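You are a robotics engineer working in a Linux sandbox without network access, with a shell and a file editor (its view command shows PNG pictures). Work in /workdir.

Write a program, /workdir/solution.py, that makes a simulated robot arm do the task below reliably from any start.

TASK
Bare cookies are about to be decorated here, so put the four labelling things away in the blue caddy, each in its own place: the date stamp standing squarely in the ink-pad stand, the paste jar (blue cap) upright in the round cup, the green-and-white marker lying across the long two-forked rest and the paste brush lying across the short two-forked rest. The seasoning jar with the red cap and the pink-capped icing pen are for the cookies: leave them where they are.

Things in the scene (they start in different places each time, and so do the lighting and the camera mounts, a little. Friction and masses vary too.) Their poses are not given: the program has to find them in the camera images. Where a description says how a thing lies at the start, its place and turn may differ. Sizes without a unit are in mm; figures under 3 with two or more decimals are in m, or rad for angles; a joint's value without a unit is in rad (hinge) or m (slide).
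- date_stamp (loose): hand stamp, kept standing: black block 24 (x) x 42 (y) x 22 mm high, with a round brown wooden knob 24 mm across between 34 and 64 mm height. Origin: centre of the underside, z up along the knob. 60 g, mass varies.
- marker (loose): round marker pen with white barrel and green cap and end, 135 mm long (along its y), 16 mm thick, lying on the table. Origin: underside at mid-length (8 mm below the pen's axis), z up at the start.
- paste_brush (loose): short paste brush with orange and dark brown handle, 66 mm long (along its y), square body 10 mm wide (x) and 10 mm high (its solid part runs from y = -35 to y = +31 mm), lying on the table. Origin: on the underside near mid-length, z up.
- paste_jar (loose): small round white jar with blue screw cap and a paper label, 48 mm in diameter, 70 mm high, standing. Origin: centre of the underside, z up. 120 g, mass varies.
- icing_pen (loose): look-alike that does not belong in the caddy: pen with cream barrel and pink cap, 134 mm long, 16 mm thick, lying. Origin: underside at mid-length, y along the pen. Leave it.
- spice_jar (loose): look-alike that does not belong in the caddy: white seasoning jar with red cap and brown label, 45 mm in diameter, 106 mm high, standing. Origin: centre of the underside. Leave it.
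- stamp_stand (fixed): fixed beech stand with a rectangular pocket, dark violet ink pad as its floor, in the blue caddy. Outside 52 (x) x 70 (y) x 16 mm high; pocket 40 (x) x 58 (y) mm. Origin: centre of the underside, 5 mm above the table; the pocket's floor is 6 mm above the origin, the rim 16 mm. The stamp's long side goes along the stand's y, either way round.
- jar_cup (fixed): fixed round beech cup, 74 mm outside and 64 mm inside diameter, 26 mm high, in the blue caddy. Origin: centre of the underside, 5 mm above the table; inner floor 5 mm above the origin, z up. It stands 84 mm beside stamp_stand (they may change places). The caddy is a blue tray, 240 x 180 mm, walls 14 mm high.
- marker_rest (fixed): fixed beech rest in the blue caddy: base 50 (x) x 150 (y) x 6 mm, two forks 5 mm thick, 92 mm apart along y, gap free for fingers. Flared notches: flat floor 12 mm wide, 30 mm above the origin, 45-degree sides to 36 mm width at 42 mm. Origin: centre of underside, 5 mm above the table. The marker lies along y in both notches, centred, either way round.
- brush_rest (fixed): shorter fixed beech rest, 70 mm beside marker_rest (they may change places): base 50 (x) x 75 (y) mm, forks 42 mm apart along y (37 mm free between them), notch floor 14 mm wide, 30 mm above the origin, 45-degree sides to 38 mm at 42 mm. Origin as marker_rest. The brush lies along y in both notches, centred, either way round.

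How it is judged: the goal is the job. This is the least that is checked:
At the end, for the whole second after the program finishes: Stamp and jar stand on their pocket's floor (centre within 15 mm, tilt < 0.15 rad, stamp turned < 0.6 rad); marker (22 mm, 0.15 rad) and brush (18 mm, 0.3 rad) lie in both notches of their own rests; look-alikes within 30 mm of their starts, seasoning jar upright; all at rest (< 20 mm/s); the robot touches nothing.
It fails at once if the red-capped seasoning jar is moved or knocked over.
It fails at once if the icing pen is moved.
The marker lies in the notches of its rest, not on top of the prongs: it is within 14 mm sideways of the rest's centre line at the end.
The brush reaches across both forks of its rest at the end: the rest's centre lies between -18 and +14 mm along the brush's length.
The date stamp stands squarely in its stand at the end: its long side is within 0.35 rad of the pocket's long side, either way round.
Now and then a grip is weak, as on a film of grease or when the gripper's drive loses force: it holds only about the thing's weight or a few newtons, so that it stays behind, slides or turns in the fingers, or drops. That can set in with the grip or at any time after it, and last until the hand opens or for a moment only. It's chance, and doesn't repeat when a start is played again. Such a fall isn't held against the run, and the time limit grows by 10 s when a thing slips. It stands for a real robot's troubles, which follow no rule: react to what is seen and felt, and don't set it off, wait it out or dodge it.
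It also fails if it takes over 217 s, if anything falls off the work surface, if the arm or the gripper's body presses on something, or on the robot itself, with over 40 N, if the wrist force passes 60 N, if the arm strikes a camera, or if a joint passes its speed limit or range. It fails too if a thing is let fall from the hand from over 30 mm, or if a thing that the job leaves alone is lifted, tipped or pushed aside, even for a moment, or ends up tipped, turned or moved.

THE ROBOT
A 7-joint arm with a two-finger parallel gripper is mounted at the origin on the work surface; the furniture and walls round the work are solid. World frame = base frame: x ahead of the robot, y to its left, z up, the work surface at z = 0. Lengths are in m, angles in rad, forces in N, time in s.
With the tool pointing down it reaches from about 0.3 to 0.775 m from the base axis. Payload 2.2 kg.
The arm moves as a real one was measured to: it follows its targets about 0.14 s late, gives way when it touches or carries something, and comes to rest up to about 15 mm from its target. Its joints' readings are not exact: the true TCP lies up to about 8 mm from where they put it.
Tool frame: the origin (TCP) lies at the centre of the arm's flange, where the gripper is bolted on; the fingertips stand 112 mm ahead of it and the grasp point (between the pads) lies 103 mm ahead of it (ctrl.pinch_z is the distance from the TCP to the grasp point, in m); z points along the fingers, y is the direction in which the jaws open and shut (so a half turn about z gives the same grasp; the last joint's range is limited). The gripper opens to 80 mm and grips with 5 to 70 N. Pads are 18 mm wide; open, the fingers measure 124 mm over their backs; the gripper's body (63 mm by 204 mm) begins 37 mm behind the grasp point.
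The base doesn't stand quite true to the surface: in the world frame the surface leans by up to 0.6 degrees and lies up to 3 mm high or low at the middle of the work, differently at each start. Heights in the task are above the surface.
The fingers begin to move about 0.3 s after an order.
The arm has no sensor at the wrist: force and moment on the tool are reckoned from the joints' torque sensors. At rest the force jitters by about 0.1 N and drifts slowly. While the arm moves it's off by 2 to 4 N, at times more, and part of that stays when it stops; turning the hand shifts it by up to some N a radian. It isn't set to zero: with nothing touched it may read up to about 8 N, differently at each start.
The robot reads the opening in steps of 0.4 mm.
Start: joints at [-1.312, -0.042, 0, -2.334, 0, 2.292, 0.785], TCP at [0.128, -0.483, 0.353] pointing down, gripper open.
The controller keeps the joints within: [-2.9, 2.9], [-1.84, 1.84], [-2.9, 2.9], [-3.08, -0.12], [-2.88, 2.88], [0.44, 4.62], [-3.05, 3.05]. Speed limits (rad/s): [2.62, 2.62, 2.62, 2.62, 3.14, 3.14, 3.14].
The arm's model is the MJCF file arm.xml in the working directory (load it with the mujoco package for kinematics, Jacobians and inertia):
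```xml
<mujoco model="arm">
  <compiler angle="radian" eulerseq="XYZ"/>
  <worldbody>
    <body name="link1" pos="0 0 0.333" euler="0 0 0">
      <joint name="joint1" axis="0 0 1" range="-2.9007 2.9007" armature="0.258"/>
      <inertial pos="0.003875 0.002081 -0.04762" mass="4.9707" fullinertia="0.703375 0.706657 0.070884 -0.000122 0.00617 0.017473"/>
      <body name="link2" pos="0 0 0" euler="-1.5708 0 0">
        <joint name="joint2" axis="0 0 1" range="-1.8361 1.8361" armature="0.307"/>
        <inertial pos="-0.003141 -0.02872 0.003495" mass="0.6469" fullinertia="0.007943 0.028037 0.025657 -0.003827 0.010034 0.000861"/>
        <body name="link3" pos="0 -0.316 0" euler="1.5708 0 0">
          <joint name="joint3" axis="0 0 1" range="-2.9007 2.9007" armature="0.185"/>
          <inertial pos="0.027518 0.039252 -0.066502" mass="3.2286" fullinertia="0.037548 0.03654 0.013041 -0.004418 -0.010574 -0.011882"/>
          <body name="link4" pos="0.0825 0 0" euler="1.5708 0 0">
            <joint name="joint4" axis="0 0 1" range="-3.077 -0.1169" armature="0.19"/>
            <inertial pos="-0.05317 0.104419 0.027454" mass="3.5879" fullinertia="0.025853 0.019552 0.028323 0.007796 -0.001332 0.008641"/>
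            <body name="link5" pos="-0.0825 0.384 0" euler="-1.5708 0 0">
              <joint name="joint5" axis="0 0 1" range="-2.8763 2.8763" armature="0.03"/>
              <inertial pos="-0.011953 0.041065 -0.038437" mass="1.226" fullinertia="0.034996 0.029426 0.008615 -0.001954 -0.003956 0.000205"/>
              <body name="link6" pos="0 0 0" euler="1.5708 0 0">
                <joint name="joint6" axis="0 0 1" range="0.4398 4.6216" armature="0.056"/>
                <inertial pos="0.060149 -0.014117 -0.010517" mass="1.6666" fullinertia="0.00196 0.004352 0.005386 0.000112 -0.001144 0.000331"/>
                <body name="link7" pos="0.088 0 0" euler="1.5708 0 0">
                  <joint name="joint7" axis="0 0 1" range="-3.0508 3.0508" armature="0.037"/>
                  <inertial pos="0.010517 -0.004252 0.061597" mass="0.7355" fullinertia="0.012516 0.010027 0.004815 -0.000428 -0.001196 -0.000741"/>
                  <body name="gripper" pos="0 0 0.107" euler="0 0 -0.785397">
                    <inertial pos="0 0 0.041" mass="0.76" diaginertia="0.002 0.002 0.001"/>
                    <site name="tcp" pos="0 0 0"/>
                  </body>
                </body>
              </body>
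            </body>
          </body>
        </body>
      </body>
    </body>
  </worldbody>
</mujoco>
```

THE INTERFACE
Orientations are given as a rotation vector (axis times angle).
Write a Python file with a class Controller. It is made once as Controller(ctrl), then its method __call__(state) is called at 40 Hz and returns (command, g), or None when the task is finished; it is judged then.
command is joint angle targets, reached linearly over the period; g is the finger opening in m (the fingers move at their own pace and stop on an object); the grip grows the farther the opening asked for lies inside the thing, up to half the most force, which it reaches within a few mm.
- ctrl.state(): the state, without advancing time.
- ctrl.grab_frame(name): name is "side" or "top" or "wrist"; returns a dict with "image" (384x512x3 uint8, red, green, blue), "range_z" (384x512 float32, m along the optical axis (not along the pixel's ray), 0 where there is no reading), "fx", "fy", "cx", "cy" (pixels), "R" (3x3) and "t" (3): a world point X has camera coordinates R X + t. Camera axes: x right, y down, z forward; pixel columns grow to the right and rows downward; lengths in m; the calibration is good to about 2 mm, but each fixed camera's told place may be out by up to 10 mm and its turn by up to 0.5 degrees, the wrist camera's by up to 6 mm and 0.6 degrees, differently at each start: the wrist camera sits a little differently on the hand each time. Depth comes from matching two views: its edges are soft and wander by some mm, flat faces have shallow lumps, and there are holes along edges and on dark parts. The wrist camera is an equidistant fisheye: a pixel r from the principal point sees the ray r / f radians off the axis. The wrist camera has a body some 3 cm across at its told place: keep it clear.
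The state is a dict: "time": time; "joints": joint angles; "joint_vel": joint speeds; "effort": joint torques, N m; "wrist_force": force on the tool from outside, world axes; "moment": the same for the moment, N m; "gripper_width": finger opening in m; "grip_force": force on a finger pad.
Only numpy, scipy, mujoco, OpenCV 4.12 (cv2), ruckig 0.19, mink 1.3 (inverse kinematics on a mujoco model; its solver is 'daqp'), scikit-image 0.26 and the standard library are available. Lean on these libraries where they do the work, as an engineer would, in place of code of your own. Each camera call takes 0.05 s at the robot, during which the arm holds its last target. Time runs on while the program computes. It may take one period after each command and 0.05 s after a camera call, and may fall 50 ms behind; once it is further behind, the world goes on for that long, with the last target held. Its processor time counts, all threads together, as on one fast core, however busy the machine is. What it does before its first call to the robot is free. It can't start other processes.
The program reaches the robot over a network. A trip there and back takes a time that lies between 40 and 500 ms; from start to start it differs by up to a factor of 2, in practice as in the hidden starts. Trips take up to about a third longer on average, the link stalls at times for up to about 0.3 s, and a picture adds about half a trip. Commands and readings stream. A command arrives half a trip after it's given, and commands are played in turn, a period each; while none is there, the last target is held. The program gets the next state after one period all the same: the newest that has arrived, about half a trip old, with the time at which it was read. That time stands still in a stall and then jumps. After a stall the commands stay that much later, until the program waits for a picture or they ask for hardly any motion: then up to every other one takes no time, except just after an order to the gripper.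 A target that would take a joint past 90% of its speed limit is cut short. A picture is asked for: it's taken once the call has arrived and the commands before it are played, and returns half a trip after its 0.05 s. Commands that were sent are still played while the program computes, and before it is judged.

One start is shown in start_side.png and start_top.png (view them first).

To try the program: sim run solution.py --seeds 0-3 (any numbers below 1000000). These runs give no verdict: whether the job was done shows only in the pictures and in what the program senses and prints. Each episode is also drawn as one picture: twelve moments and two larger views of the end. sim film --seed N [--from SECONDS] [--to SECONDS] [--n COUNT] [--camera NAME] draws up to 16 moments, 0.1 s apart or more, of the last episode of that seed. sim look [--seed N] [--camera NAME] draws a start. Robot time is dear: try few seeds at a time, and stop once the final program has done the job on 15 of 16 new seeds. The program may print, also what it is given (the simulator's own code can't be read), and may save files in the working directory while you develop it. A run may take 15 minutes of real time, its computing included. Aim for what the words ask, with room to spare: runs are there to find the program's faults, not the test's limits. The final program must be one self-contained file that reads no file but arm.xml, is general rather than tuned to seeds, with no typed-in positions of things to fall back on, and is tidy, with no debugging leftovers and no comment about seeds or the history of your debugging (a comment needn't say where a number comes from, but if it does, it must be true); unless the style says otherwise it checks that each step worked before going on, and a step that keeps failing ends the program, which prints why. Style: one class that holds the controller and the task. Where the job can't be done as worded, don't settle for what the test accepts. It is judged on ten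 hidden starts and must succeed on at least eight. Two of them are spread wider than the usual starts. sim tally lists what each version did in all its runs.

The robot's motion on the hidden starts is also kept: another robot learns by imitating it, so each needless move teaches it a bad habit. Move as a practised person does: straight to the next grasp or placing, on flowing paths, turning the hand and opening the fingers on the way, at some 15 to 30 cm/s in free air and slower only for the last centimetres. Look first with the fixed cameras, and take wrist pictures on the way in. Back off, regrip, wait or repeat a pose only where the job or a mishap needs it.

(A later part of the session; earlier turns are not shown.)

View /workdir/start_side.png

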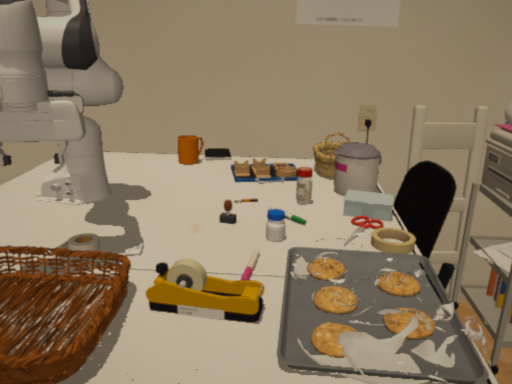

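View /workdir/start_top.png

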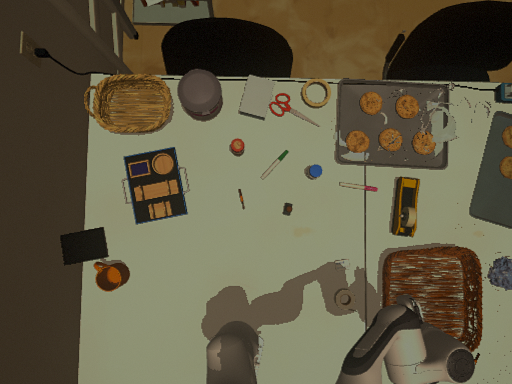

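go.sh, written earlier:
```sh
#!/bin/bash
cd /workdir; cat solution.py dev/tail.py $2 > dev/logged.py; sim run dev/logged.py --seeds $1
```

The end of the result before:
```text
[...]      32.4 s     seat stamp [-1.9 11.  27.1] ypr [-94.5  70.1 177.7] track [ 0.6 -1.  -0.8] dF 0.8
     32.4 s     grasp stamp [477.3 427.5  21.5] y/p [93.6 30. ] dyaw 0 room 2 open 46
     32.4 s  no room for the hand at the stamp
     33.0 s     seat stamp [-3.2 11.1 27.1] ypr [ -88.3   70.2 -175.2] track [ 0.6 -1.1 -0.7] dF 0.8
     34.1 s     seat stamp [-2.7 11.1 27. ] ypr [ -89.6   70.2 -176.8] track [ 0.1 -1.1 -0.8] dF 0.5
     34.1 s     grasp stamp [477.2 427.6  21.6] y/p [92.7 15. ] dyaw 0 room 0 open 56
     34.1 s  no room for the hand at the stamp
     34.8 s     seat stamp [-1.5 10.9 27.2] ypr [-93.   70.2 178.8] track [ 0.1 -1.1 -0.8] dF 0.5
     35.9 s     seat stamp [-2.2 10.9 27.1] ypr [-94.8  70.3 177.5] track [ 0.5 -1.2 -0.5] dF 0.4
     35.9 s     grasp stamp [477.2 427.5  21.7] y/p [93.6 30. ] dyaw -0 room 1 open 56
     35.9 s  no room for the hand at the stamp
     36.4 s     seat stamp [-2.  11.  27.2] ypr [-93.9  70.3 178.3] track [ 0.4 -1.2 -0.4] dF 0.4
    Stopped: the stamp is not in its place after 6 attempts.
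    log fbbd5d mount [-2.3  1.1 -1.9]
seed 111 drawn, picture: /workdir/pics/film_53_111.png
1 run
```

```bash
cd /workdir && export OMP_NUM_THREADS=1 OPENBLAS_NUM_THREADS=1 && python - <<'E'
import sys; sys.path.insert(0,'dev')
from ed import Ed
e=Ed()
e.between('''        pitches = np.radians([0, -15, 15, -30, 30] + [-40''','''            yaw, skew = self.wrist_yaw(centre, yaw)''','''        pitches = np.radians([0, -15, 15, -30, 30] + [-40, 40, -50, 50] * bool(toppled))
        lifts = (0.0, 0.006) if toppled else (0.0,)
        ways = [(*way, thing.width) for way in product(yaws, pitches, thing.slides, lifts)]
        if thing.endwise and abs(axis[2]) < 0.1:
            ways += [(yaw + np.pi / 2, 0.0, 0.0, 0.0, thing.endwise) for yaw in yaws]
        if toppled and thing.name == "stamp":   # by its block
            width = abs(turn(yaws[0])[:, 1] @ frame) @ (0.042, 0.024, 0)
            ways += [(yaw, 0.0, 0.011 - thing.grip, lift, width) for yaw, lift in product(yaws, lifts)]

        options = []
        for yaw, pitch, slide, lift, width in ways:
            centre = position + (thing.grip + slide) * axis + (0, 0, lift)
''')
e('''+ 5 * abs(pitch) + 50 * abs(slide) + 15 * skew
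            cost += 15 * np.linalg.norm((centre - self.pose[:3])[:2]) * aimed
''','''+ 5 * abs(pitch) + 15 * skew
            cost += 50 * abs(slide) + 200 * lift + 15 * np.linalg.norm((centre - self.pose[:3])[:2]) * aimed
''')
E
cat > dev/t9.py <<'E'
from replay import *
c,F,fr,log=load(sys.argv[1])
for tt in map(float,sys.argv[3:]):
    i=int(np.argmin([abs(f['state']['time']-tt) for f in fr])); T=at(c,F,i); t=T[sys.argv[2]]; t.disturbed=True
    for _ in range(8): c.recent=[c.solve(c.pose,c.recent[0])]*2
    v=c.wrist_view(); c.see_caddy(v); t.pose=c.locate(t,v,t.pose)
    t0=time.process_time(); p=c.plan_grasp(t,c.neighbours(t,v),True); print(tt,p.pose[:3]*1000,np.degrees(p.pose[3:]),p.width,p.opening,p.clearance,p.cost,time.process_time()-t0)
    h=c.hold_of(t,t.pose,S.hand_frame(p.pose)); print('  level',np.degrees(c.levelling_pitch(t,h)),c.plan_placing(t,h,p.width,c.obstacles([t]),p.pose[3]))
E
python dev/t9.py fbbd5d stamp 28 30.2 32
```

```text
28.0 [477.5951 426.9428  27.87  ] [92.9191  0.    ] 0.024 0.056 0.010834137510272825 18.506319167394153 0.09171437800000026
  level -109.75395509371047 namespace(cost=inf, clearance=-1.0)
30.2 [477.2041 427.5562  27.6969] [94.2991  0.    ] 0.024 0.056 0.011750780517714887 17.008964701194078 0.1510207969999997
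  level -109.61023669837144 namespace(cost=inf, clearance=-1.0)
32.0 [477.2618 427.5007  27.5498] [93.6371  0.    ] 0.024 0.056 0.011038389826739345 17.204614165377556 0.12181380699999966
  level -109.89521597029766 namespace(cost=inf, clearance=-1.0)
```

```bash
cd /workdir && export OMP_NUM_THREADS=1 OPENBLAS_NUM_THREADS=1 && python - <<'E'
import sys; sys.path.insert(0,'dev')
from ed import Ed
e=Ed()
e("for pitch in (np.clip(self.levelling_pitch(thing, thing.in_hand), -MOST_TILT, MOST_TILT), 0.0):","for pitch in (self.levelling_pitch(thing, thing.in_hand), 0.0):")
e('''            if self.reachable(pose):
                break
        yield from self.travel(pose + 0.04''','''            if abs(pitch) < MOST_TILT and self.reachable(pose):
                break
        yield from self.travel(pose + 0.04''')
E
dev/go.sh 111 dev/f1.py
```

```text
seed 111: ran (62.81 s, 5.12 s of it while the program computed)
  peaks (forces smoothed over 0.04 s; joint_speed as a share of its limit): {'wrist_N': 2.58, 'joint_speed': 0.4}
  printed:
      3.1 s     grasp brush [ 384.8 -355.4   10.3] y/p [10.8  0. ] dyaw 1 room 58 open 34
      4.5 s     grip w 9.2 F 35 track [1.7 0.9 0.4] dF -1.5
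      8.1 s     in hand [-2.7 -0.   6.4] change [-0.8 -0.   0.3] rot [ 0.  -0.2  0. ]
      8.1 s     place brush y/p [95.9  0. ] dyaw 2 room 8
     10.0 s     seat brush [ 0.3 -0.4 -0.9] ypr [90.4  0.6  0. ] track [ 0.4 -0.4  0.9] dF 0.4
     10.0 s  the brush is in its place
     12.7 s     grasp marker [455.9 -64.4  10.3] y/p [84.3  0. ] dyaw 4 room 22 open 40
     14.1 s     grip w 15.0 F 35 track [1.2 0.1 0.8] dF 3.0
     16.7 s     in hand [-2.5 -0.   3.2] change [-2.3  0.   0.2] rot [ 0.  -0.8  0. ]
     16.7 s     place marker y/p [95.8  0. ] dyaw -0 room 14
     18.5 s     seat marker [-0.1 -0.7 -0.8] ypr [90.   0.7  0. ] track [ 0.4 -0.6  0.5] dF 1.2
     18.5 s  the marker is in its place
     21.1 s     grasp stamp [533.3  -6.4  48.9] y/p [95.8  0. ] dyaw 0 room 17 open 56
     22.7 s     grip w 21.6 F 35 track [ 0.6 -0.1  0.2] dF 0.3
     24.1 s     INJECT stamp at [503.  251.4 135.3]
     25.2 s  the stamp slipped from the fingers
     26.0 s     seat stamp [43.8 76.5 16.1] ypr [ -28.2   71.3 -179.7] track [ 0.6 -0.7 -0. ] dF -1.7
     27.7 s     seat stamp [43.8 75.5 16.3] ypr [-30.7  71.2 179.8] track [ 0.6 -1.1 -1. ] dF -0.4
     27.7 s     grasp stamp [477.9 469.3  12.3] y/p [155.4 -15. ] dyaw -2 room 10 open 38
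     29.7 s     grip w 22.0 F 35 track [ 0.9 -1.4 -0.3] dF 1.6
     29.7 s  the stamp cannot be seated from this hold
     34.6 s     seat stamp [ -57.9 -289.7   16. ] ypr [-30.3  71.  177.5] track [ 0.5 -0.1  1. ] dF 0.3
     36.0 s     seat stamp [ -57.9 -290.4   16.1] ypr [-32.5  71.  176.1] track [ 0.  -0.7  1.7] dF 0.2
     36.0 s     grasp stamp [409.3  91.8  11.3] y/p [157.6   0. ] dyaw -1 room 40 open 56
     37.9 s     grip w 21.6 F 35 track [ 1.3 -0.2  1.1] dF 0.5
     37.9 s  the stamp cannot be seated from this hold
     41.4 s     seat stamp [ -58.6 -289.7   16.1] ypr [-30.4  70.9 178. ] track [ 0.5 -0.1  1. ] dF -1.0
     42.6 s     seat stamp [ -57.8 -288.7   16.2] ypr [-29.2  70.8 177.2] track [0.2 0.4 1. ] dF 0.4
     42.6 s     grasp stamp [408.5  91.9  11.2] y/p [159.8   0. ] dyaw 2 room 40 open 56
     44.7 s     grip w 22.0 F 35 track [1.1 0.8 1.1] dF 0.2
     44.7 s  the stamp cannot be seated from this hold
     45.5 s  the stamp slipped from the fingers
     46.7 s     seat stamp [ -64.5 -279.1   24.3] ypr [-117.3   -8.9  120.9] track [ 0.6 -0.2  1.1] dF -1.6
     48.4 s     seat stamp [ -64.3 -291.2   16. ] ypr [ -34.6   71.2 -179. ] track [0.1 0.3 1.2] dF -0.9
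     48.4 s     grasp stamp [405.6  95.7  11.3] y/p [150.4   0. ] dyaw -14 room 40 open 56
     50.4 s     grip w 21.6 F 35 track [1.2 0.4 1.1] dF 1.0
     50.4 s  the stamp cannot be seated from this hold
     53.9 s     seat stamp [ -61.6 -295.2   16.2] ypr [-38.5  70.9 178.5] track [ 0.5 -0.3  1. ] dF 0.7
     55.5 s     seat stamp [ -62.7 -297.    15.9] ypr [ -33.3   71.1 -173.8] track [0.2 0.3 1.1] dF 0.3
     55.5 s     grasp stamp [409.3  93.   11.3] y/p [146.1   0. ] dyaw -3 room 42 open 56
     57.6 s     grip w 21.6 F 35 track [1.2 0.5 1.1] dF 2.0
     57.6 s  the stamp cannot be seated from this hold
     61.0 s     seat stamp [ -62.3 -298.1   16.1] ypr [ -38.9   71.  -179.5] track [ 0.6 -0.4  1. ] dF 0.3
    Stopped: the stamp is not in its place after 6 attempts.
    log fbbd5d mount [-2.3  1.1 -1.9]
seed 111 drawn, picture: /workdir/pics/film_54_111.png
1 run
```

```bash
cd /workdir && export OMP_NUM_THREADS=1 OPENBLAS_NUM_THREADS=1 && cat > dev/t10.py <<'E'
from replay import *
c,F,fr,log=load('fbbd5d')
for r in (.42,.52,.62):
  for z in (.012,.05):
    print('r',r,'z',z)
    for pitch in (-60,-50,-40,-30,30,40,50,60):
        s=''
        for y in range(-120,211,15):
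            c.pose=np.array([r,0,.12,np.radians(y),0]); j=c.recent[0]=np.array([0,0,0,-2.2,0,2.2,.78-np.radians(y)])
            for _ in range(10): j=c.solve(c.pose,j)
            c.recent=[j,j]; s+='#' if c.reachable(np.array([r,0,z,np.radians(y),np.radians(pitch)])) else '.'
        print('  %4d'%pitch,s)
E
python dev/t10.py
```

```text
r 0.42 z 0.012
   -60 .......................
   -50 ........###############
   -40 ........###############
   -30 ........###############
    30 #######################
    40 #######################
    50 .......................
    60 .......................
r 0.42 z 0.05
   -60 .........##############
   -50 ........###############
   -40 ........###############
   -30 ........###############
    30 #####################.#
    40 #######################
    50 #######################
    60 ####################..#
r 0.52 z 0.012
   -60 .......................
   -50 ........###############
   -40 ........###############
   -30 ........###############
    30 #######################
    40 #######################
    50 .......................
    60 .......................
r 0.52 z 0.05
   -60 ........###############
   -50 ........###############
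   -40 ........###############
   -30 ........###############
    30 #####################..
    40 #######################
    50 #####################.#
    60 ######################.
r 0.62 z 0.012
   -60 .......................
   -50 ........###########...#
   -40 ........###############
   -30 ...####################
    30 #####################..
    40 #######################
    50 .......................
    60 .......................
r 0.62 z 0.05
   -60 ........##########.....
   -50 ........###########...#
   -40 ........###############
   -30 ...####################
    30 #####################..
    40 #####################..
    50 #######...#############
    60 ######.....############
```

```bash
cd /workdir && export OMP_NUM_THREADS=1 OPENBLAS_NUM_THREADS=1 && cat > dev/t11.py <<'E'
from replay import *
np.set_printoptions(precision=3)
c,F,fr,log=load('fbbd5d')
r=.52;z=.05
for y in (-60,-30,-15,0,15,30,60):
    c.pose=np.array([r,0,.12,np.radians(y),0]); j=np.array([0,0,0,-2.2,0,2.2,.78-np.radians(y)])
    for _ in range(10): j=c.solve(c.pose,j)
    g=np.array([r,0,z,np.radians(y),np.radians(-40)])
    for st in np.linspace(c.pose,g,12): j=c.solve(st,j)
    print(y,j,c.measured_pose(j)-g)
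E
python dev/t11.py
```

```text
-60 [ 0.929  0.664 -0.833 -2.32  -0.948  2.9    3.011] [0.011 0.002 0.003 0.002 0.003]
-30 [-0.936  0.694  0.918 -2.351 -2.161  2.353  3.011] [0.015 0.    0.007 0.003 0.002]
-15 [-0.881  0.639  0.789 -2.336 -2.394  2.581  3.011] [ 0.008 -0.001 -0.     0.004  0.004]
0 [-0.     0.622 -0.    -2.562  0.     3.882  0.785] [-0.  0.  0. -0. -0.]
15 [ 0.02   0.45   0.    -2.272  2.604  2.837 -2.025] [-0.  0. -0. -0.  0.]
30 [-0.002  0.44   0.    -2.31   2.172  2.74  -1.844] [-0.  0. -0. -0.  0.]
60 [-0.101  0.458 -0.    -2.292  1.487  2.513 -1.722] [-0. -0. -0. -0.  0.]
```

```bash
cd /workdir && export OMP_NUM_THREADS=1 OPENBLAS_NUM_THREADS=1 && python - <<'E'
import sys; sys.path.insert(0,'dev')
from ed import Ed
e=Ed()
e.between('''        yaw, _ = self.wrist_yaw(spot, self.pose[3])
''','''        yield from self.travel(pose + 0.04 * UP)''','''        load = to_world(thing.skin, thing.in_hand)
        level = self.levelling_pitch(thing, thing.in_hand)
        pitches = [np.clip(level, -tilt, tilt) for tilt in (0.9, 0.7) if abs(level) < tilt + SELF_RIGHTING]
        for pitch, swing in product(pitches + [0.0], (0, -0.7, 0.7, -1.4, 1.4, -2.1, 2.1)):
            yaw, _ = self.wrist_yaw(spot, self.pose[3] + swing)
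            height = max(-(load @ turn(yaw, pitch, np.pi)[2]).min(), self.tip_depth(pitch) + TIP_GAP)
            pose = np.r_[spot, height, yaw, pitch]
            if self.reachable(pose):
                break
        else:
            raise RuntimeError(f"there is nowhere to set the {thing.name} down")
''')
e('''            cost += min(self.plan_placing(thing, hold, width, at_caddy, pose[3]).cost, REGRASP_COST)
''','''            regrasp = REGRASP_COST + 12 * max(abs(self.levelling_pitch(thing, hold)) - 0.7, 0)
            cost += min(self.plan_placing(thing, hold, width, at_caddy, pose[3]).cost, regrasp)
''')
e('''MOST_TILT = 1.05
''','''MOST_TILT = 1.05
SELF_RIGHTING = 0.5     # set down with less lean than this, the jar or the stamp rocks upright
''')
E
python dev/t9.py fbbd5d stamp 27.3 35.6; dev/go.sh 111 dev/f1.py
```

```text
27.3 [510.5509 454.3005  29.6508] [155.3551   0.    ] 0.02404582430842502 0.056045824308425016 0.014594789092021712 34.6424358643155 0.12949301600000007
  level -108.80232496051501 namespace(cost=inf, clearance=-1.0)
35.6 [409.2903  91.7556  13.8977] [157.6234  40.    ] 0.024 0.056 0.01250712001075422 24.96437633366659 0.22276739300000026
  level -68.95529079965162 namespace(cost=inf, clearance=-1.0)
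seed 111: ran (77.48 s, 4.37 s of it while the program computed)
  peaks (forces smoothed over 0.04 s; joint_speed as a share of its limit): {'wrist_N': 3.08, 'joint_speed': 0.6}
  printed:
      3.1 s     grasp brush [ 384.4 -355.4   10.3] y/p [10.2  0. ] dyaw 1 room 57 open 34
      4.6 s     grip w 9.2 F 35 track [1.8 1.  0.4] dF -1.3
      8.2 s     in hand [-2.3 -0.   6.3] change [-0.4 -0.   0.2] rot [ 0.  -0.5  0. ]
      8.2 s     place brush y/p [95.9  0. ] dyaw 2 room 8
     10.0 s     seat brush [ 0.2 -0.4 -0.8] ypr [90.2  0.7  0. ] track [ 0.4 -0.4  0.9] dF 0.1
     10.0 s  the brush is in its place
     12.7 s     grasp marker [455.8 -64.2  10.3] y/p [84.4  0. ] dyaw 5 room 20 open 40
     14.1 s     grip w 15.0 F 35 track [1.2 0.1 0.8] dF 3.1
     16.7 s     in hand [-2.6 -0.   3.3] change [-2.4  0.   0.2] rot [ 0.  -0.9  0. ]
     16.7 s     place marker y/p [95.8  0. ] dyaw -0 room 14
     18.5 s     seat marker [-0.1 -0.6 -0.7] ypr [90.   0.8  0. ] track [ 0.4 -0.7  0.5] dF 1.4
     18.5 s  the marker is in its place
     21.1 s     grasp stamp [533.4  -6.3  48.9] y/p [95.8  0. ] dyaw -0 room 19 open 56
     22.7 s     grip w 21.6 F 35 track [ 0.6 -0.2  0.2] dF -0.0
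     23.8 s  the stamp slipped from the fingers
     26.5 s     seat stamp [   8.1 -381.   -11.3] ypr [-151.     0.6    0.5] track [ 0.1  0.2 -0.4] dF -0.6
     26.5 s     grasp stamp [535.5  -9.1  48.8] y/p [66.8  0. ] dyaw 0 room 47 open 56
     28.2 s     grip w 21.2 F 35 track [ 0.5 -0.3  0.2] dF 0.2
     29.6 s     INJECT stamp at [503.7 255.4 135.1]
     30.8 s  the stamp slipped from the fingers
     31.6 s     seat stamp [-17.8  12.7  24.8] ypr [-96.6   2.  106.2] track [ 0.6 -0.7 -0. ] dF -0.7
     33.6 s     seat stamp [-17.4  13.5  25. ] ypr [-95.9   1.6 106.2] track [ 0.4 -1.4  0.2] dF 0.3
     33.6 s     grasp stamp [454.2 382.2  33.1] y/p [179.3   0. ] dyaw 1 room 15 open 75
     35.6 s     grip w 42.1 F 35 track [ 0.7 -0.9  0.2] dF -0.4
     35.6 s  the stamp cannot be seated from this hold
     40.3 s     seat stamp [ -84.8 -270.3    1.3] ypr [-95.7  -0.4  90.7] track [ 0.5 -0.2  0.8] dF 1.2
     42.3 s     seat stamp [ -84.8 -270.9    1. ] ypr [-95.8   0.1  90.8] track [0.6 0.  1.6] dF 2.7
     42.3 s     grasp stamp [373.6  90.3  13.5] y/p [180.1  30. ] dyaw -0 room 29 open 56
     45.9 s     grip w 21.6 F 35 track [2.  0.7 1.6] dF -0.9
     45.9 s  the stamp cannot be seated from this hold
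     52.5 s     seat stamp [ -88.1 -293.9  -11.6] ypr [93.8 -0.4 -0.6] track [ 0.9 -0.1 -0.3] dF 0.5
     54.3 s     seat stamp [ -89.7 -293.5  -11.3] ypr [-93.6  -0.1  -0.6] track [0.6 0.1 0.7] dF -0.4
     54.3 s     grasp stamp [420.1  67.   48.9] y/p [180.1   0. ] dyaw -0 room 87 open 56
     56.0 s     grip w 21.6 F 35 track [1.  0.2 1. ] dF 1.2
     58.2 s     in hand [ 1.4 -0.  50.6] change [-0.2  0.   0.6] rot [ 0.  -0.3  0.6]
     58.2 s     place stamp y/p [184.2   0. ] dyaw 1 room 100
     60.1 s     seat stamp [ 1.  -1.2 -0.5] ypr [-90.   -0.1  -0.2] track [ 0.8 -1.2 -0.1] dF 1.8
     60.1 s  the stamp is in its place
     62.4 s     grasp jar [634.1  66.1  43. ] y/p [184.2   0. ] dyaw 0 room 96 open 80
     64.0 s     grip w 46.8 F 25 track [ 0.2 -1.  -0.3] dF 0.7
     65.0 s     INJECT jar at [556.9 187.5 127.9]
     66.1 s     in hand [ 0.2  0.  42.7] change [0. 0. 0.] rot [0. 0. 0.]
     66.1 s  the jar and its place are not seen clearly
     66.3 s  the jar slipped from the fingers
     67.2 s     seat jar [  9.7 -19.6  19.9] ypr [114.3  66.8  -2.2] track [ 0.6 -0.6  0.2] dF -1.5
     69.3 s     seat jar [  9.5 -21.   19.9] ypr [109.2  66.8  -6.1] track [-0.2 -0.8 -0.3] dF 0.6
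     69.3 s     grasp jar [481.  300.5  52.9] y/p [121.7  15. ] dyaw -0 room 10 open 62
     70.9 s     grip w 46.1 F 35 track [ 0.7 -1.1  0.2] dF -0.1
     73.0 s     in hand [-31.   -0.   32.9] change [ 0.  -0.   0.7] rot [ 0.  -0.7 -0. ]
     73.0 s     place jar y/p [121.7 -52.7] dyaw 0 room 22
     74.8 s     seat jar [ 0.6 -1.3 -0.3] ypr [113.6   0.    0.2] track [ 1.  -0.9 -0.6] dF 1.5
     74.8 s  the jar is in its place
    Done: all four things are in their places.
    log fbbd5d mount [-2.3  1.1 -1.9]
seed 111 drawn, picture: /workdir/pics/film_55_111.png
1 run
```

View /workdir/pics/film_55_111.png

```bash
cd /workdir && python - <<'E'
import sys; sys.path[:0]=['/workdir','/workdir/dev']
from util import *
np.set_printoptions(precision=1,suppress=True)
for k,a,b in (('fbbd5d',22.3,24.2),('4fe521',33.7,35.6)):
    log,fr,ev=pickle.load(open(f'logs/{k}.pkl','rb'))
    for l in log[::2]:
        s=l[0]
        if a<s['time']<b: print('%.2f w %.1f F %.1f z %.0f cmd z %.0f'%(s['time'],s['gripper_width']*1000,s['grip_force'],fk(s['joints'])[0][2]*1000,l[3][2]*1000), s['wrist_force'])
    print()
E
```

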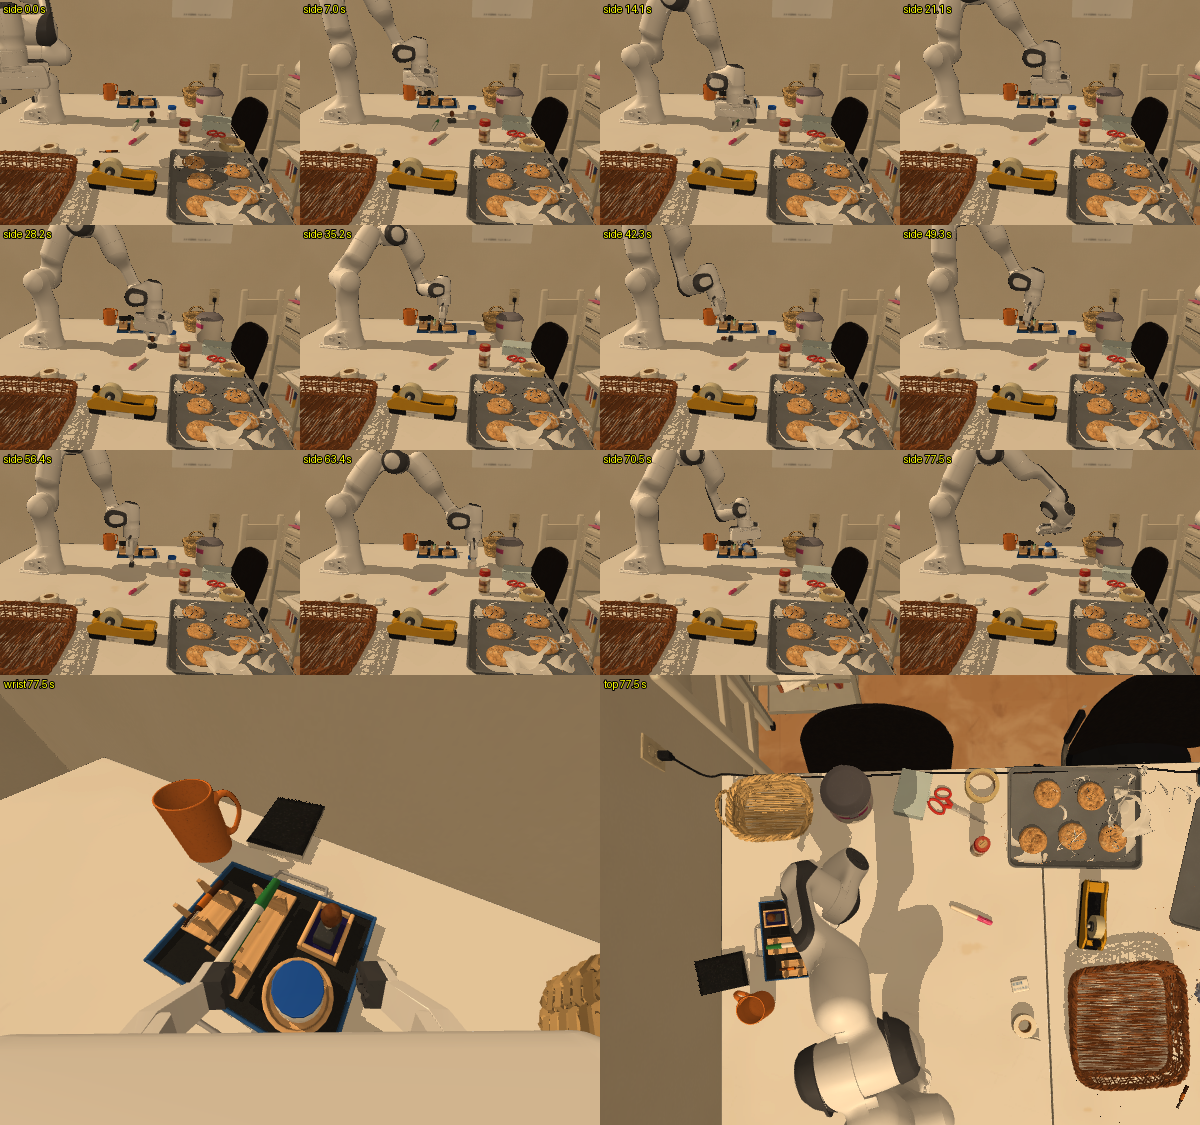

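```text
22.31 w 56.0 F 0.0 z 55 cmd z 49 [-2.6 -0.5  1.2]
22.35 w 54.5 F 0.0 z 55 cmd z 49 [-2.6 -0.5  1.2]
22.39 w 51.2 F 0.0 z 55 cmd z 49 [-2.5 -0.4  1. ]
22.46 w 45.0 F 0.0 z 55 cmd z 49 [-2.5 -0.6  1.1]
22.51 w 40.3 F 0.0 z 55 cmd z 49 [-2.4 -0.6  1.1]
22.55 w 36.2 F 0.0 z 55 cmd z 49 [-2.4 -0.6  1.2]
22.60 w 31.1 F 0.0 z 55 cmd z 49 [-2.4 -0.5  1.2]
22.66 w 25.3 F 0.0 z 55 cmd z 49 [-2.4 -0.5  1.1]
22.71 w 21.6 F 35.0 z 55 cmd z 49 [-2.5 -0.4  1.2]
22.76 w 21.6 F 35.0 z 55 cmd z 49 [-2.6 -0.5  1.2]
22.80 w 21.6 F 35.0 z 55 cmd z 51 [-2.6 -0.4  1.1]
22.85 w 21.6 F 35.0 z 55 cmd z 53 [-2.5 -0.5  1.1]
22.89 w 21.6 F 26.2 z 55 cmd z 58 [-2.1 -0.5  0.9]
22.96 w 22.3 F 5.0 z 55 cmd z 65 [-2.3 -0.5  0.5]
22.99 w 22.3 F 4.4 z 55 cmd z 73 [-2.2 -0.8  0.6]
23.06 w 22.3 F 4.2 z 56 cmd z 81 [-2.3 -1.  -0.5]
23.11 w 22.3 F 4.2 z 58 cmd z 88 [-1.9 -0.8 -1.5]
23.15 w 22.3 F 4.2 z 61 cmd z 96 [-2.1 -0.2 -1.6]
23.21 w 20.9 F 3.5 z 68 cmd z 103 [-2.9 -0.7 -0.5]
23.25 w 15.7 F 0.5 z 75 cmd z 110 [-1.5 -0.4 -0. ]
23.30 w 6.2 F 0.0 z 83 cmd z 115 [-2.4 -1.2  0.2]
23.36 w 1.8 F 0.0 z 92 cmd z 119 [-2.8 -3.1 -0.3]
23.40 w 0.7 F 0.0 z 99 cmd z 122 [-1.5 -4.5  0.1]
23.46 w 0.4 F 0.0 z 108 cmd z 125 [-2.2 -3.1  0.4]
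23.51 w 0.4 F 0.0 z 115 cmd z 126 [-2.7 -2.2  0.8]
23.54 w 0.4 F 0.0 z 119 cmd z 127 [-3.1 -2.5 -0. ]
23.58 w 0.4 F 0.0 z 123 cmd z 128 [-2.6 -1.4  0.4]
23.66 w 0.4 F 0.0 z 129 cmd z 128 [-2.5 -0.4  0.2]
23.70 w 0.4 F 0.0 z 131 cmd z 128 [-3.2 -1.  -0.3]
23.76 w 0.4 F 0.0 z 133 cmd z 128 [-3.4  0.2  0.7]
23.79 w 0.4 F 0.0 z 134 cmd z 128 [-2.8 -0.5  0.3]

33.73 w 69.9 F 0.0 z 51 cmd z 43 [-0.2  2.4  0.6]
33.77 w 65.9 F 0.0 z 51 cmd z 43 [-0.3  2.1  0.5]
33.82 w 61.1 F 0.0 z 51 cmd z 43 [-0.9  2.2  0.8]
33.89 w 53.4 F 0.0 z 50 cmd z 43 [-1.4  2.3  1.3]
33.93 w 49.4 F 0.6 z 50 cmd z 43 [-1.4  2.7  1.3]
33.98 w 46.5 F 35.0 z 50 cmd z 43 [-1.6  2.   1.6]
34.02 w 46.5 F 35.0 z 50 cmd z 44 [-1.5  2.1  1.4]
34.07 w 46.5 F 35.0 z 50 cmd z 46 [-1.6  2.1  1.4]
34.14 w 47.2 F 11.0 z 50 cmd z 50 [-1.4  1.9  1.7]
34.17 w 47.2 F 4.3 z 50 cmd z 56 [-1.4  1.9  1.7]
34.22 w 47.2 F 3.2 z 50 cmd z 64 [-1.4  1.9  1.6]
34.29 w 47.2 F 3.0 z 50 cmd z 74 [-1.6  2.1  1.1]
34.33 w 47.2 F 3.0 z 50 cmd z 85 [-1.2  2.3  1.2]
34.38 w 47.2 F 3.0 z 52 cmd z 96 [-1.2  1.9 -0.9]
34.44 w 46.5 F 3.0 z 55 cmd z 106 [-0.3  1.6 -0.4]
34.48 w 43.2 F 3.4 z 60 cmd z 115 [0.7 2.7 0.3]
34.52 w 43.2 F 2.9 z 65 cmd z 123 [-0.5  2.  -1.9]
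34.58 w 43.2 F 3.0 z 75 cmd z 129 [-0.8  2.2 -1.1]
34.64 w 41.0 F 0.0 z 90 cmd z 134 [-0.6  1.6 -0.2]
34.67 w 34.4 F 0.0 z 97 cmd z 138 [-0.8  1.5 -0.1]
34.73 w 22.7 F 0.0 z 109 cmd z 142 [ 0.2 -0.   0.8]
34.79 w 11.0 F 0.0 z 119 cmd z 145 [-0.5 -0.6  0.5]
34.84 w 4.0 F 0.0 z 127 cmd z 147 [-1.4  0.2 -1.3]
34.88 w 1.5 F 0.0 z 132 cmd z 149 [-0.4  0.4  1.1]
34.92 w 0.7 F 0.0 z 137 cmd z 150 [0.6 1.5 0.6]
34.98 w 0.4 F 0.0 z 142 cmd z 151 [-1.   1.4  1.2]
35.03 w 0.4 F 0.0 z 146 cmd z 151 [-0.6  1.  -0.6]
35.08 w 0.4 F 0.0 z 150 cmd z 151 [-0.3  0.9  0.7]
35.14 w 0.4 F 0.0 z 153 cmd z 151 [0.2 2.2 0.8]
35.18 w 0.4 F 0.0 z 155 cmd z 151 [-1.8  2.4  0.4]
35.23 w 0.4 F 0.0 z 157 cmd z 151 [0.2 1.8 0.6]
35.28 w 0.4 F 0.0 z 159 cmd z 151 [-1.4  2.7  1.1]
```

```bash
cd /workdir && python - <<'E'
import ast,re,collections
s=open('solution.py').read(); t=ast.parse(s)
names=collections.Counter(re.findall(r'[A-Za-z_]\w*',s))
for n in ast.walk(t):
    ids=[]
    if isinstance(n,ast.FunctionDef): ids=[n.name]
    if isinstance(n,(ast.Import,ast.ImportFrom)): ids=[a.name for a in n.names]
    if isinstance(n,ast.Name) and isinstance(n.ctx,ast.Store): ids=[n.id]
    if isinstance(n,ast.Attribute) and isinstance(n.ctx,ast.Store): ids=[n.attr]
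    if isinstance(n,ast.keyword) and n.arg and False: ids=[n.arg]
    for i in ids:
        if names[i]<2: print('once',i,n.lineno)
for f in ast.walk(t):
    if isinstance(f,ast.FunctionDef):
        st={n.id for n in ast.walk(f) if isinstance(n,ast.Name) and isinstance(n.ctx,ast.Store)}|{a.arg for a in f.args.args}
        ld={n.id for n in ast.walk(f) if isinstance(n,ast.Name) and isinstance(n.ctx,ast.Load)}
        u=st-ld-{'_'}
        if u: print('unused',f.name,u)
for i,l in enumerate(s.split('\n'),1):
    if len(l)>120: print('long',i,len(l))
print([n.name for n in t.body if isinstance(n,ast.ClassDef)]); print(re.findall(r'seed|debug|open\(|TODO',s))
E
grep -n "seeds" solution.py; grep -n "self.home\|mark_area\|\.area" solution.py | head -30
```

```text
once numpy 15
once __init__ 222
once __call__ 254
once current_position 746
once target_position 746
once max_velocity 747
once max_acceleration 747
once max_jerk 747
once control_interface 752
['Controller']
['seed', 'seed']
1017:    def match(self, body, view, frames, heights, seeds, aloofness):
1032:        peaks = peak_local_max(blobs, min_distance=5, threshold_abs=0.3, num_peaks=seeds)
165:    `surface` is the portion that shows cleanly in depth, `area` and `mark_area` are what the thing
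180:                   anchor=(0.045, 0, 0), area=20e-4, mark_area=7e-4, axis=0, length=0.132, width=0.016, mass=0.01,
185:                   anchor=(0.001, 0, 0), area=6e-4, mark_area=2e-4, axis=0, length=0.073, width=0.010, mass=0.01,
189:                   anchor=(0, 0, 0.03), area=10e-4, mark_area=3e-4, axis=2, width=0.024, mass=0.06,
193:                   anchor=(0, 0, 0.06), area=14e-4, mark_area=9e-4, axis=2, width=0.048, mass=0.12,
217:        skin=points[points[:, 2] > 0.007], anchor=np.add(at["stamp"], (0, 0, 0.011)), area=0.04, mark_area=4e-4,
245:        self.pose = self.home = None    # commanded hand pose
286:        self.pose = self.home = self.measured_pose()
452:            yield from self.travel(self.home)
971:        return SimpleNamespace(points=view.points[keep], area=view.area[keep], noise=view.noise,
1022:        mark = view.tints[body.parts[0][0]] * view.area
1030:        np.add.at(others, tuple(index.T), crowd * view.area / cell ** 2)
1045:            area = view.area[picked] * len(near) / max(len(picked), 1) / body.area
1057:                scores = (np.max(covered, axis=0) @ area * ramp(covered[0] @ area, 0, body.mark_area / body.area / 2)
```

```bash
cd /workdir && export OMP_NUM_THREADS=1 OPENBLAS_NUM_THREADS=1 && python - <<'E'
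import sys; sys.path.insert(0,'dev')
from ed import Ed
e=Ed()
e("heights, seeds, aloofness):","heights, spots, aloofness):")
e("num_peaks=seeds","num_peaks=spots")
e('''at the likeliest spots of its own tint; returns (score, pose).''','''at the likeliest few `spots` of its own tint; returns (score, pose).''')
e('''        self.mount_error = np.zeros(3)

''','''        self.mount_error = np.zeros(3)
        self.wrist_rays = None

''')
e('''        for swing, sag in product(np.radians([0, -12, 12, -25, 25, -40, 40, -60, 60, -80, 80]), (0, 0.007, 0.014)):
''','''        swings = np.radians([0, -12, 12, -25, 25, -40, 40, -60, 60, -80, 80])
        for swing, sag in product(swings, 0.007 * np.arange(5)):
''')
E
python dev/regress.py | tail -14; (cat dev/fault.py; echo "FAULTS={'marker':[(.2,.03,.0004)],'stamp':[(.2,.03,.0004)],'jar':[(.2,.06,.0004)]}") > dev/f1.py; dev/go.sh 103 dev/f1.py
```

```text
fbbd5d 66.1 hand jar False 0.00
caddy        47 share [0.81 0.96 0.96] n [1557.  3141.8 4593. ] t 0.05
hand brush   12 share [0.   0.72 0.96] n [  0.  159.2 499. ] t 0.02
hand jar     11 share [0.   0.91 0.91] n [   0. 3442. 3602.] t 0.04
hand marker  12 share [0.   0.98 0.98] n [   0.  2091.2 2224.5] t 0.03
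hand stamp   12 share [0.   0.98 0.99] n [   0.   996.  1703.5] t 0.04
look brush   9 share [0.92 0.93 0.95] n [165.  165.6 201. ] t 0.04
look jar     8 share [0.93 0.94 0.94] n [1608.  1631.6 1702.5] t 0.03
look marker  10 share [0.93 0.95 0.96] n [ 536.  1125.2 1194.5] t 0.03
look stamp   9 share [0.98 0.98 0.98] n [584.  596.4 644. ] t 0.03
seat brush   10 share [0.92 0.93 0.96] n [275.  389.2 582.5] t 0.03
seat jar     10 share [0.9  0.91 0.92] n [3455.  3502.2 3673.5] t 0.04
seat marker  11 share [0.97 0.98 0.99] n [1314. 2191. 2316.] t 0.03
seat stamp   10 share [0.97 0.99 0.99] n [1048. 1761. 1866.] t 0.03
seed 103: ran (41.08 s, 1.6 s of it while the program computed)
  peaks (forces smoothed over 0.04 s; joint_speed as a share of its limit): {'wrist_N': 3.6, 'joint_speed': 0.43}
  printed:
      3.3 s     grasp brush [ 423.  -264.3   10.3] y/p [-14.3   0. ] dyaw 0 room 43 open 34
      4.8 s     grip w 9.2 F 35 track [1.2 0.5 0.2] dF 0.1
      8.0 s     in hand [-3.1  0.   6.1] change [-2.   0.   0.1] rot [-0.1  1.7  0. ]
      8.0 s     place brush y/p [-79.   0.] dyaw 1 room 7
      9.9 s     seat brush [ 0.2 -0.3 -0.9] ypr [90.1  0.1  0. ] track [ 0.2 -0.4  0.6] dF 1.7
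      9.9 s  the brush is in its place
     12.9 s     grasp marker [ 513.6 -174.9   10.3] y/p [-118.3    0. ] dyaw -2 room 14 open 40
     14.7 s     grip w 12.1 F 34 track [0.6 0.5 0.1] dF 2.0
     16.0 s     INJECT marker at [502.4  71.3 121.1]
     17.2 s     in hand [-62.   0.   1.] change [-0.7  0.  -1.5] rot [ 0. -3.  0.]
     17.2 s     place marker y/p [-78.9   0. ] dyaw 0 room 5
     19.4 s     seat marker [ 0.2 -0.2  1. ] ypr [-89.6   2.9  -0. ] track [ 0.1 -0.5  0.1] dF 1.8
     19.4 s  the marker is in its place
     22.3 s  the stamp is not where it was seen
     23.0 s     seat stamp [ -93.3 -525.6  -11.6] ypr [-72.5  -1.3  -0. ] track [ 0.5  0.5 -0.7] dF 0.0
     24.1 s     seat stamp [ -92.4 -525.2  -11.5] ypr [-69.9  -1.3   1.1] track [ 0.   0.9 -1. ] dF 0.5
     24.1 s     grasp stamp [ 578.8 -289.1   48.6] y/p [-78.9   0. ] dyaw 0 room 38 open 56
     25.9 s     grip w 21.6 F 35 track [ 0.2  0.8 -0.6] dF 0.1
     27.6 s     INJECT stamp at [573.   44.9 149.5]
     29.1 s     in hand [ 1.6 -0.  48.6] change [0.1 0.  0.2] rot [ 0.  -0.1  1.7]
     29.1 s     place stamp y/p [-97.3   0. ] dyaw 2 room 53
     30.9 s     seat stamp [ 0.9  0.2 -0.6] ypr [-89.5  -0.3   0.9] track [-0.2 -0.3 -0.4] dF -1.0
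     30.9 s  the stamp is in its place
     32.8 s     grasp jar [572.8  64.7  43. ] y/p [-97.3   0. ] dyaw 0 room 88 open 80
     34.3 s     grip w 46.5 F 35 track [ 0.1 -0.4 -0.1] dF 1.2
     35.0 s     INJECT jar at [568.3 126.6 135.5]
     36.5 s     in hand [-1.1 -0.  43.2] change [-0.7 -0.   0.3] rot [ 0.  -1.5 -0. ]
     36.5 s     place jar y/p [-82.3   0. ] dyaw 0 room 12
     38.3 s     seat jar [ 0.4 -1.2 -0.2] ypr [ 3.8 -0.6  1.4] track [ 0.1 -1.2 -0.4] dF 0.5
     38.3 s  the jar is in its place
    Done: all four things are in their places.
    log 50c0b2 mount [-2.7  2.7 -1. ]
seed 103 drawn, picture: /workdir/pics/film_56_103.png
1 run
```

```bash
cd /workdir && export OMP_NUM_THREADS=1 OPENBLAS_NUM_THREADS=1 && cat > dev/t12.py <<'E'
from replay import *
c,F,fr,log=load(sys.argv[1]); tt=float(sys.argv[3])
i=int(np.argmin([abs(f['state']['time']-tt) for f in fr])); T=at(c,F,i); t=T[sys.argv[2]]
v=c.wrist_view(); print(fr[i]['state']['time'],c.pose,t.pose[0],t.disturbed)
m0=c.match
def m(*a): r=m0(*a); print('match',r[0],r[1] and (r[1][0],np.degrees(S.heading(r[1][1][:,0])))); return r
c.match=m
a0=c.adjust
def ad(*a): r=a0(*a); print(' adj',r[0],np.degrees(S.heading(r[1][:,0]))); c.last=r; return r
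c.adjust=ad
print(c.locate(t,v,t.pose))
p=getattr(c,'last',t.pose); P=S.to_local(v.points,p); P=P[np.linalg.norm(P,axis=1)<.09]; M=t.skin
A=np.vstack([M,P]); C=np.vstack([np.tile([255,150,0],(len(M),1)),np.zeros((len(P),3))]).astype(np.uint8)
cv2.imwrite('pics/a.png',tile([[fr[i]['frame']['image'][...,::-1].copy()]+[scat(A,C,a,((-60,60),(-40,70)),4) for a in ((0,2),(1,2),(0,1))]]))
E
python dev/t12.py 50c0b2 stamp 22.2
```

View /workdir/pics/a.png

```text
22.325 [ 0.5756 -0.285   0.116  -1.3764  0.    ] [ 0.5756 -0.285   0.    ] False
match 0.602349168440157 (array([ 0.582 , -0.2981,  0.    ]), np.float64(19.999999999999996))
 adj [ 0.5821 -0.2947 -0.0005] 20.715827953120886
 adj [ 0.5824 -0.2954 -0.0002] 15.205690290133727
 adj [ 0.5823 -0.2959 -0.0001] 15.234195236714472
 adj [ 0.5821 -0.296  -0.0001] 16.06602551974758
None
```

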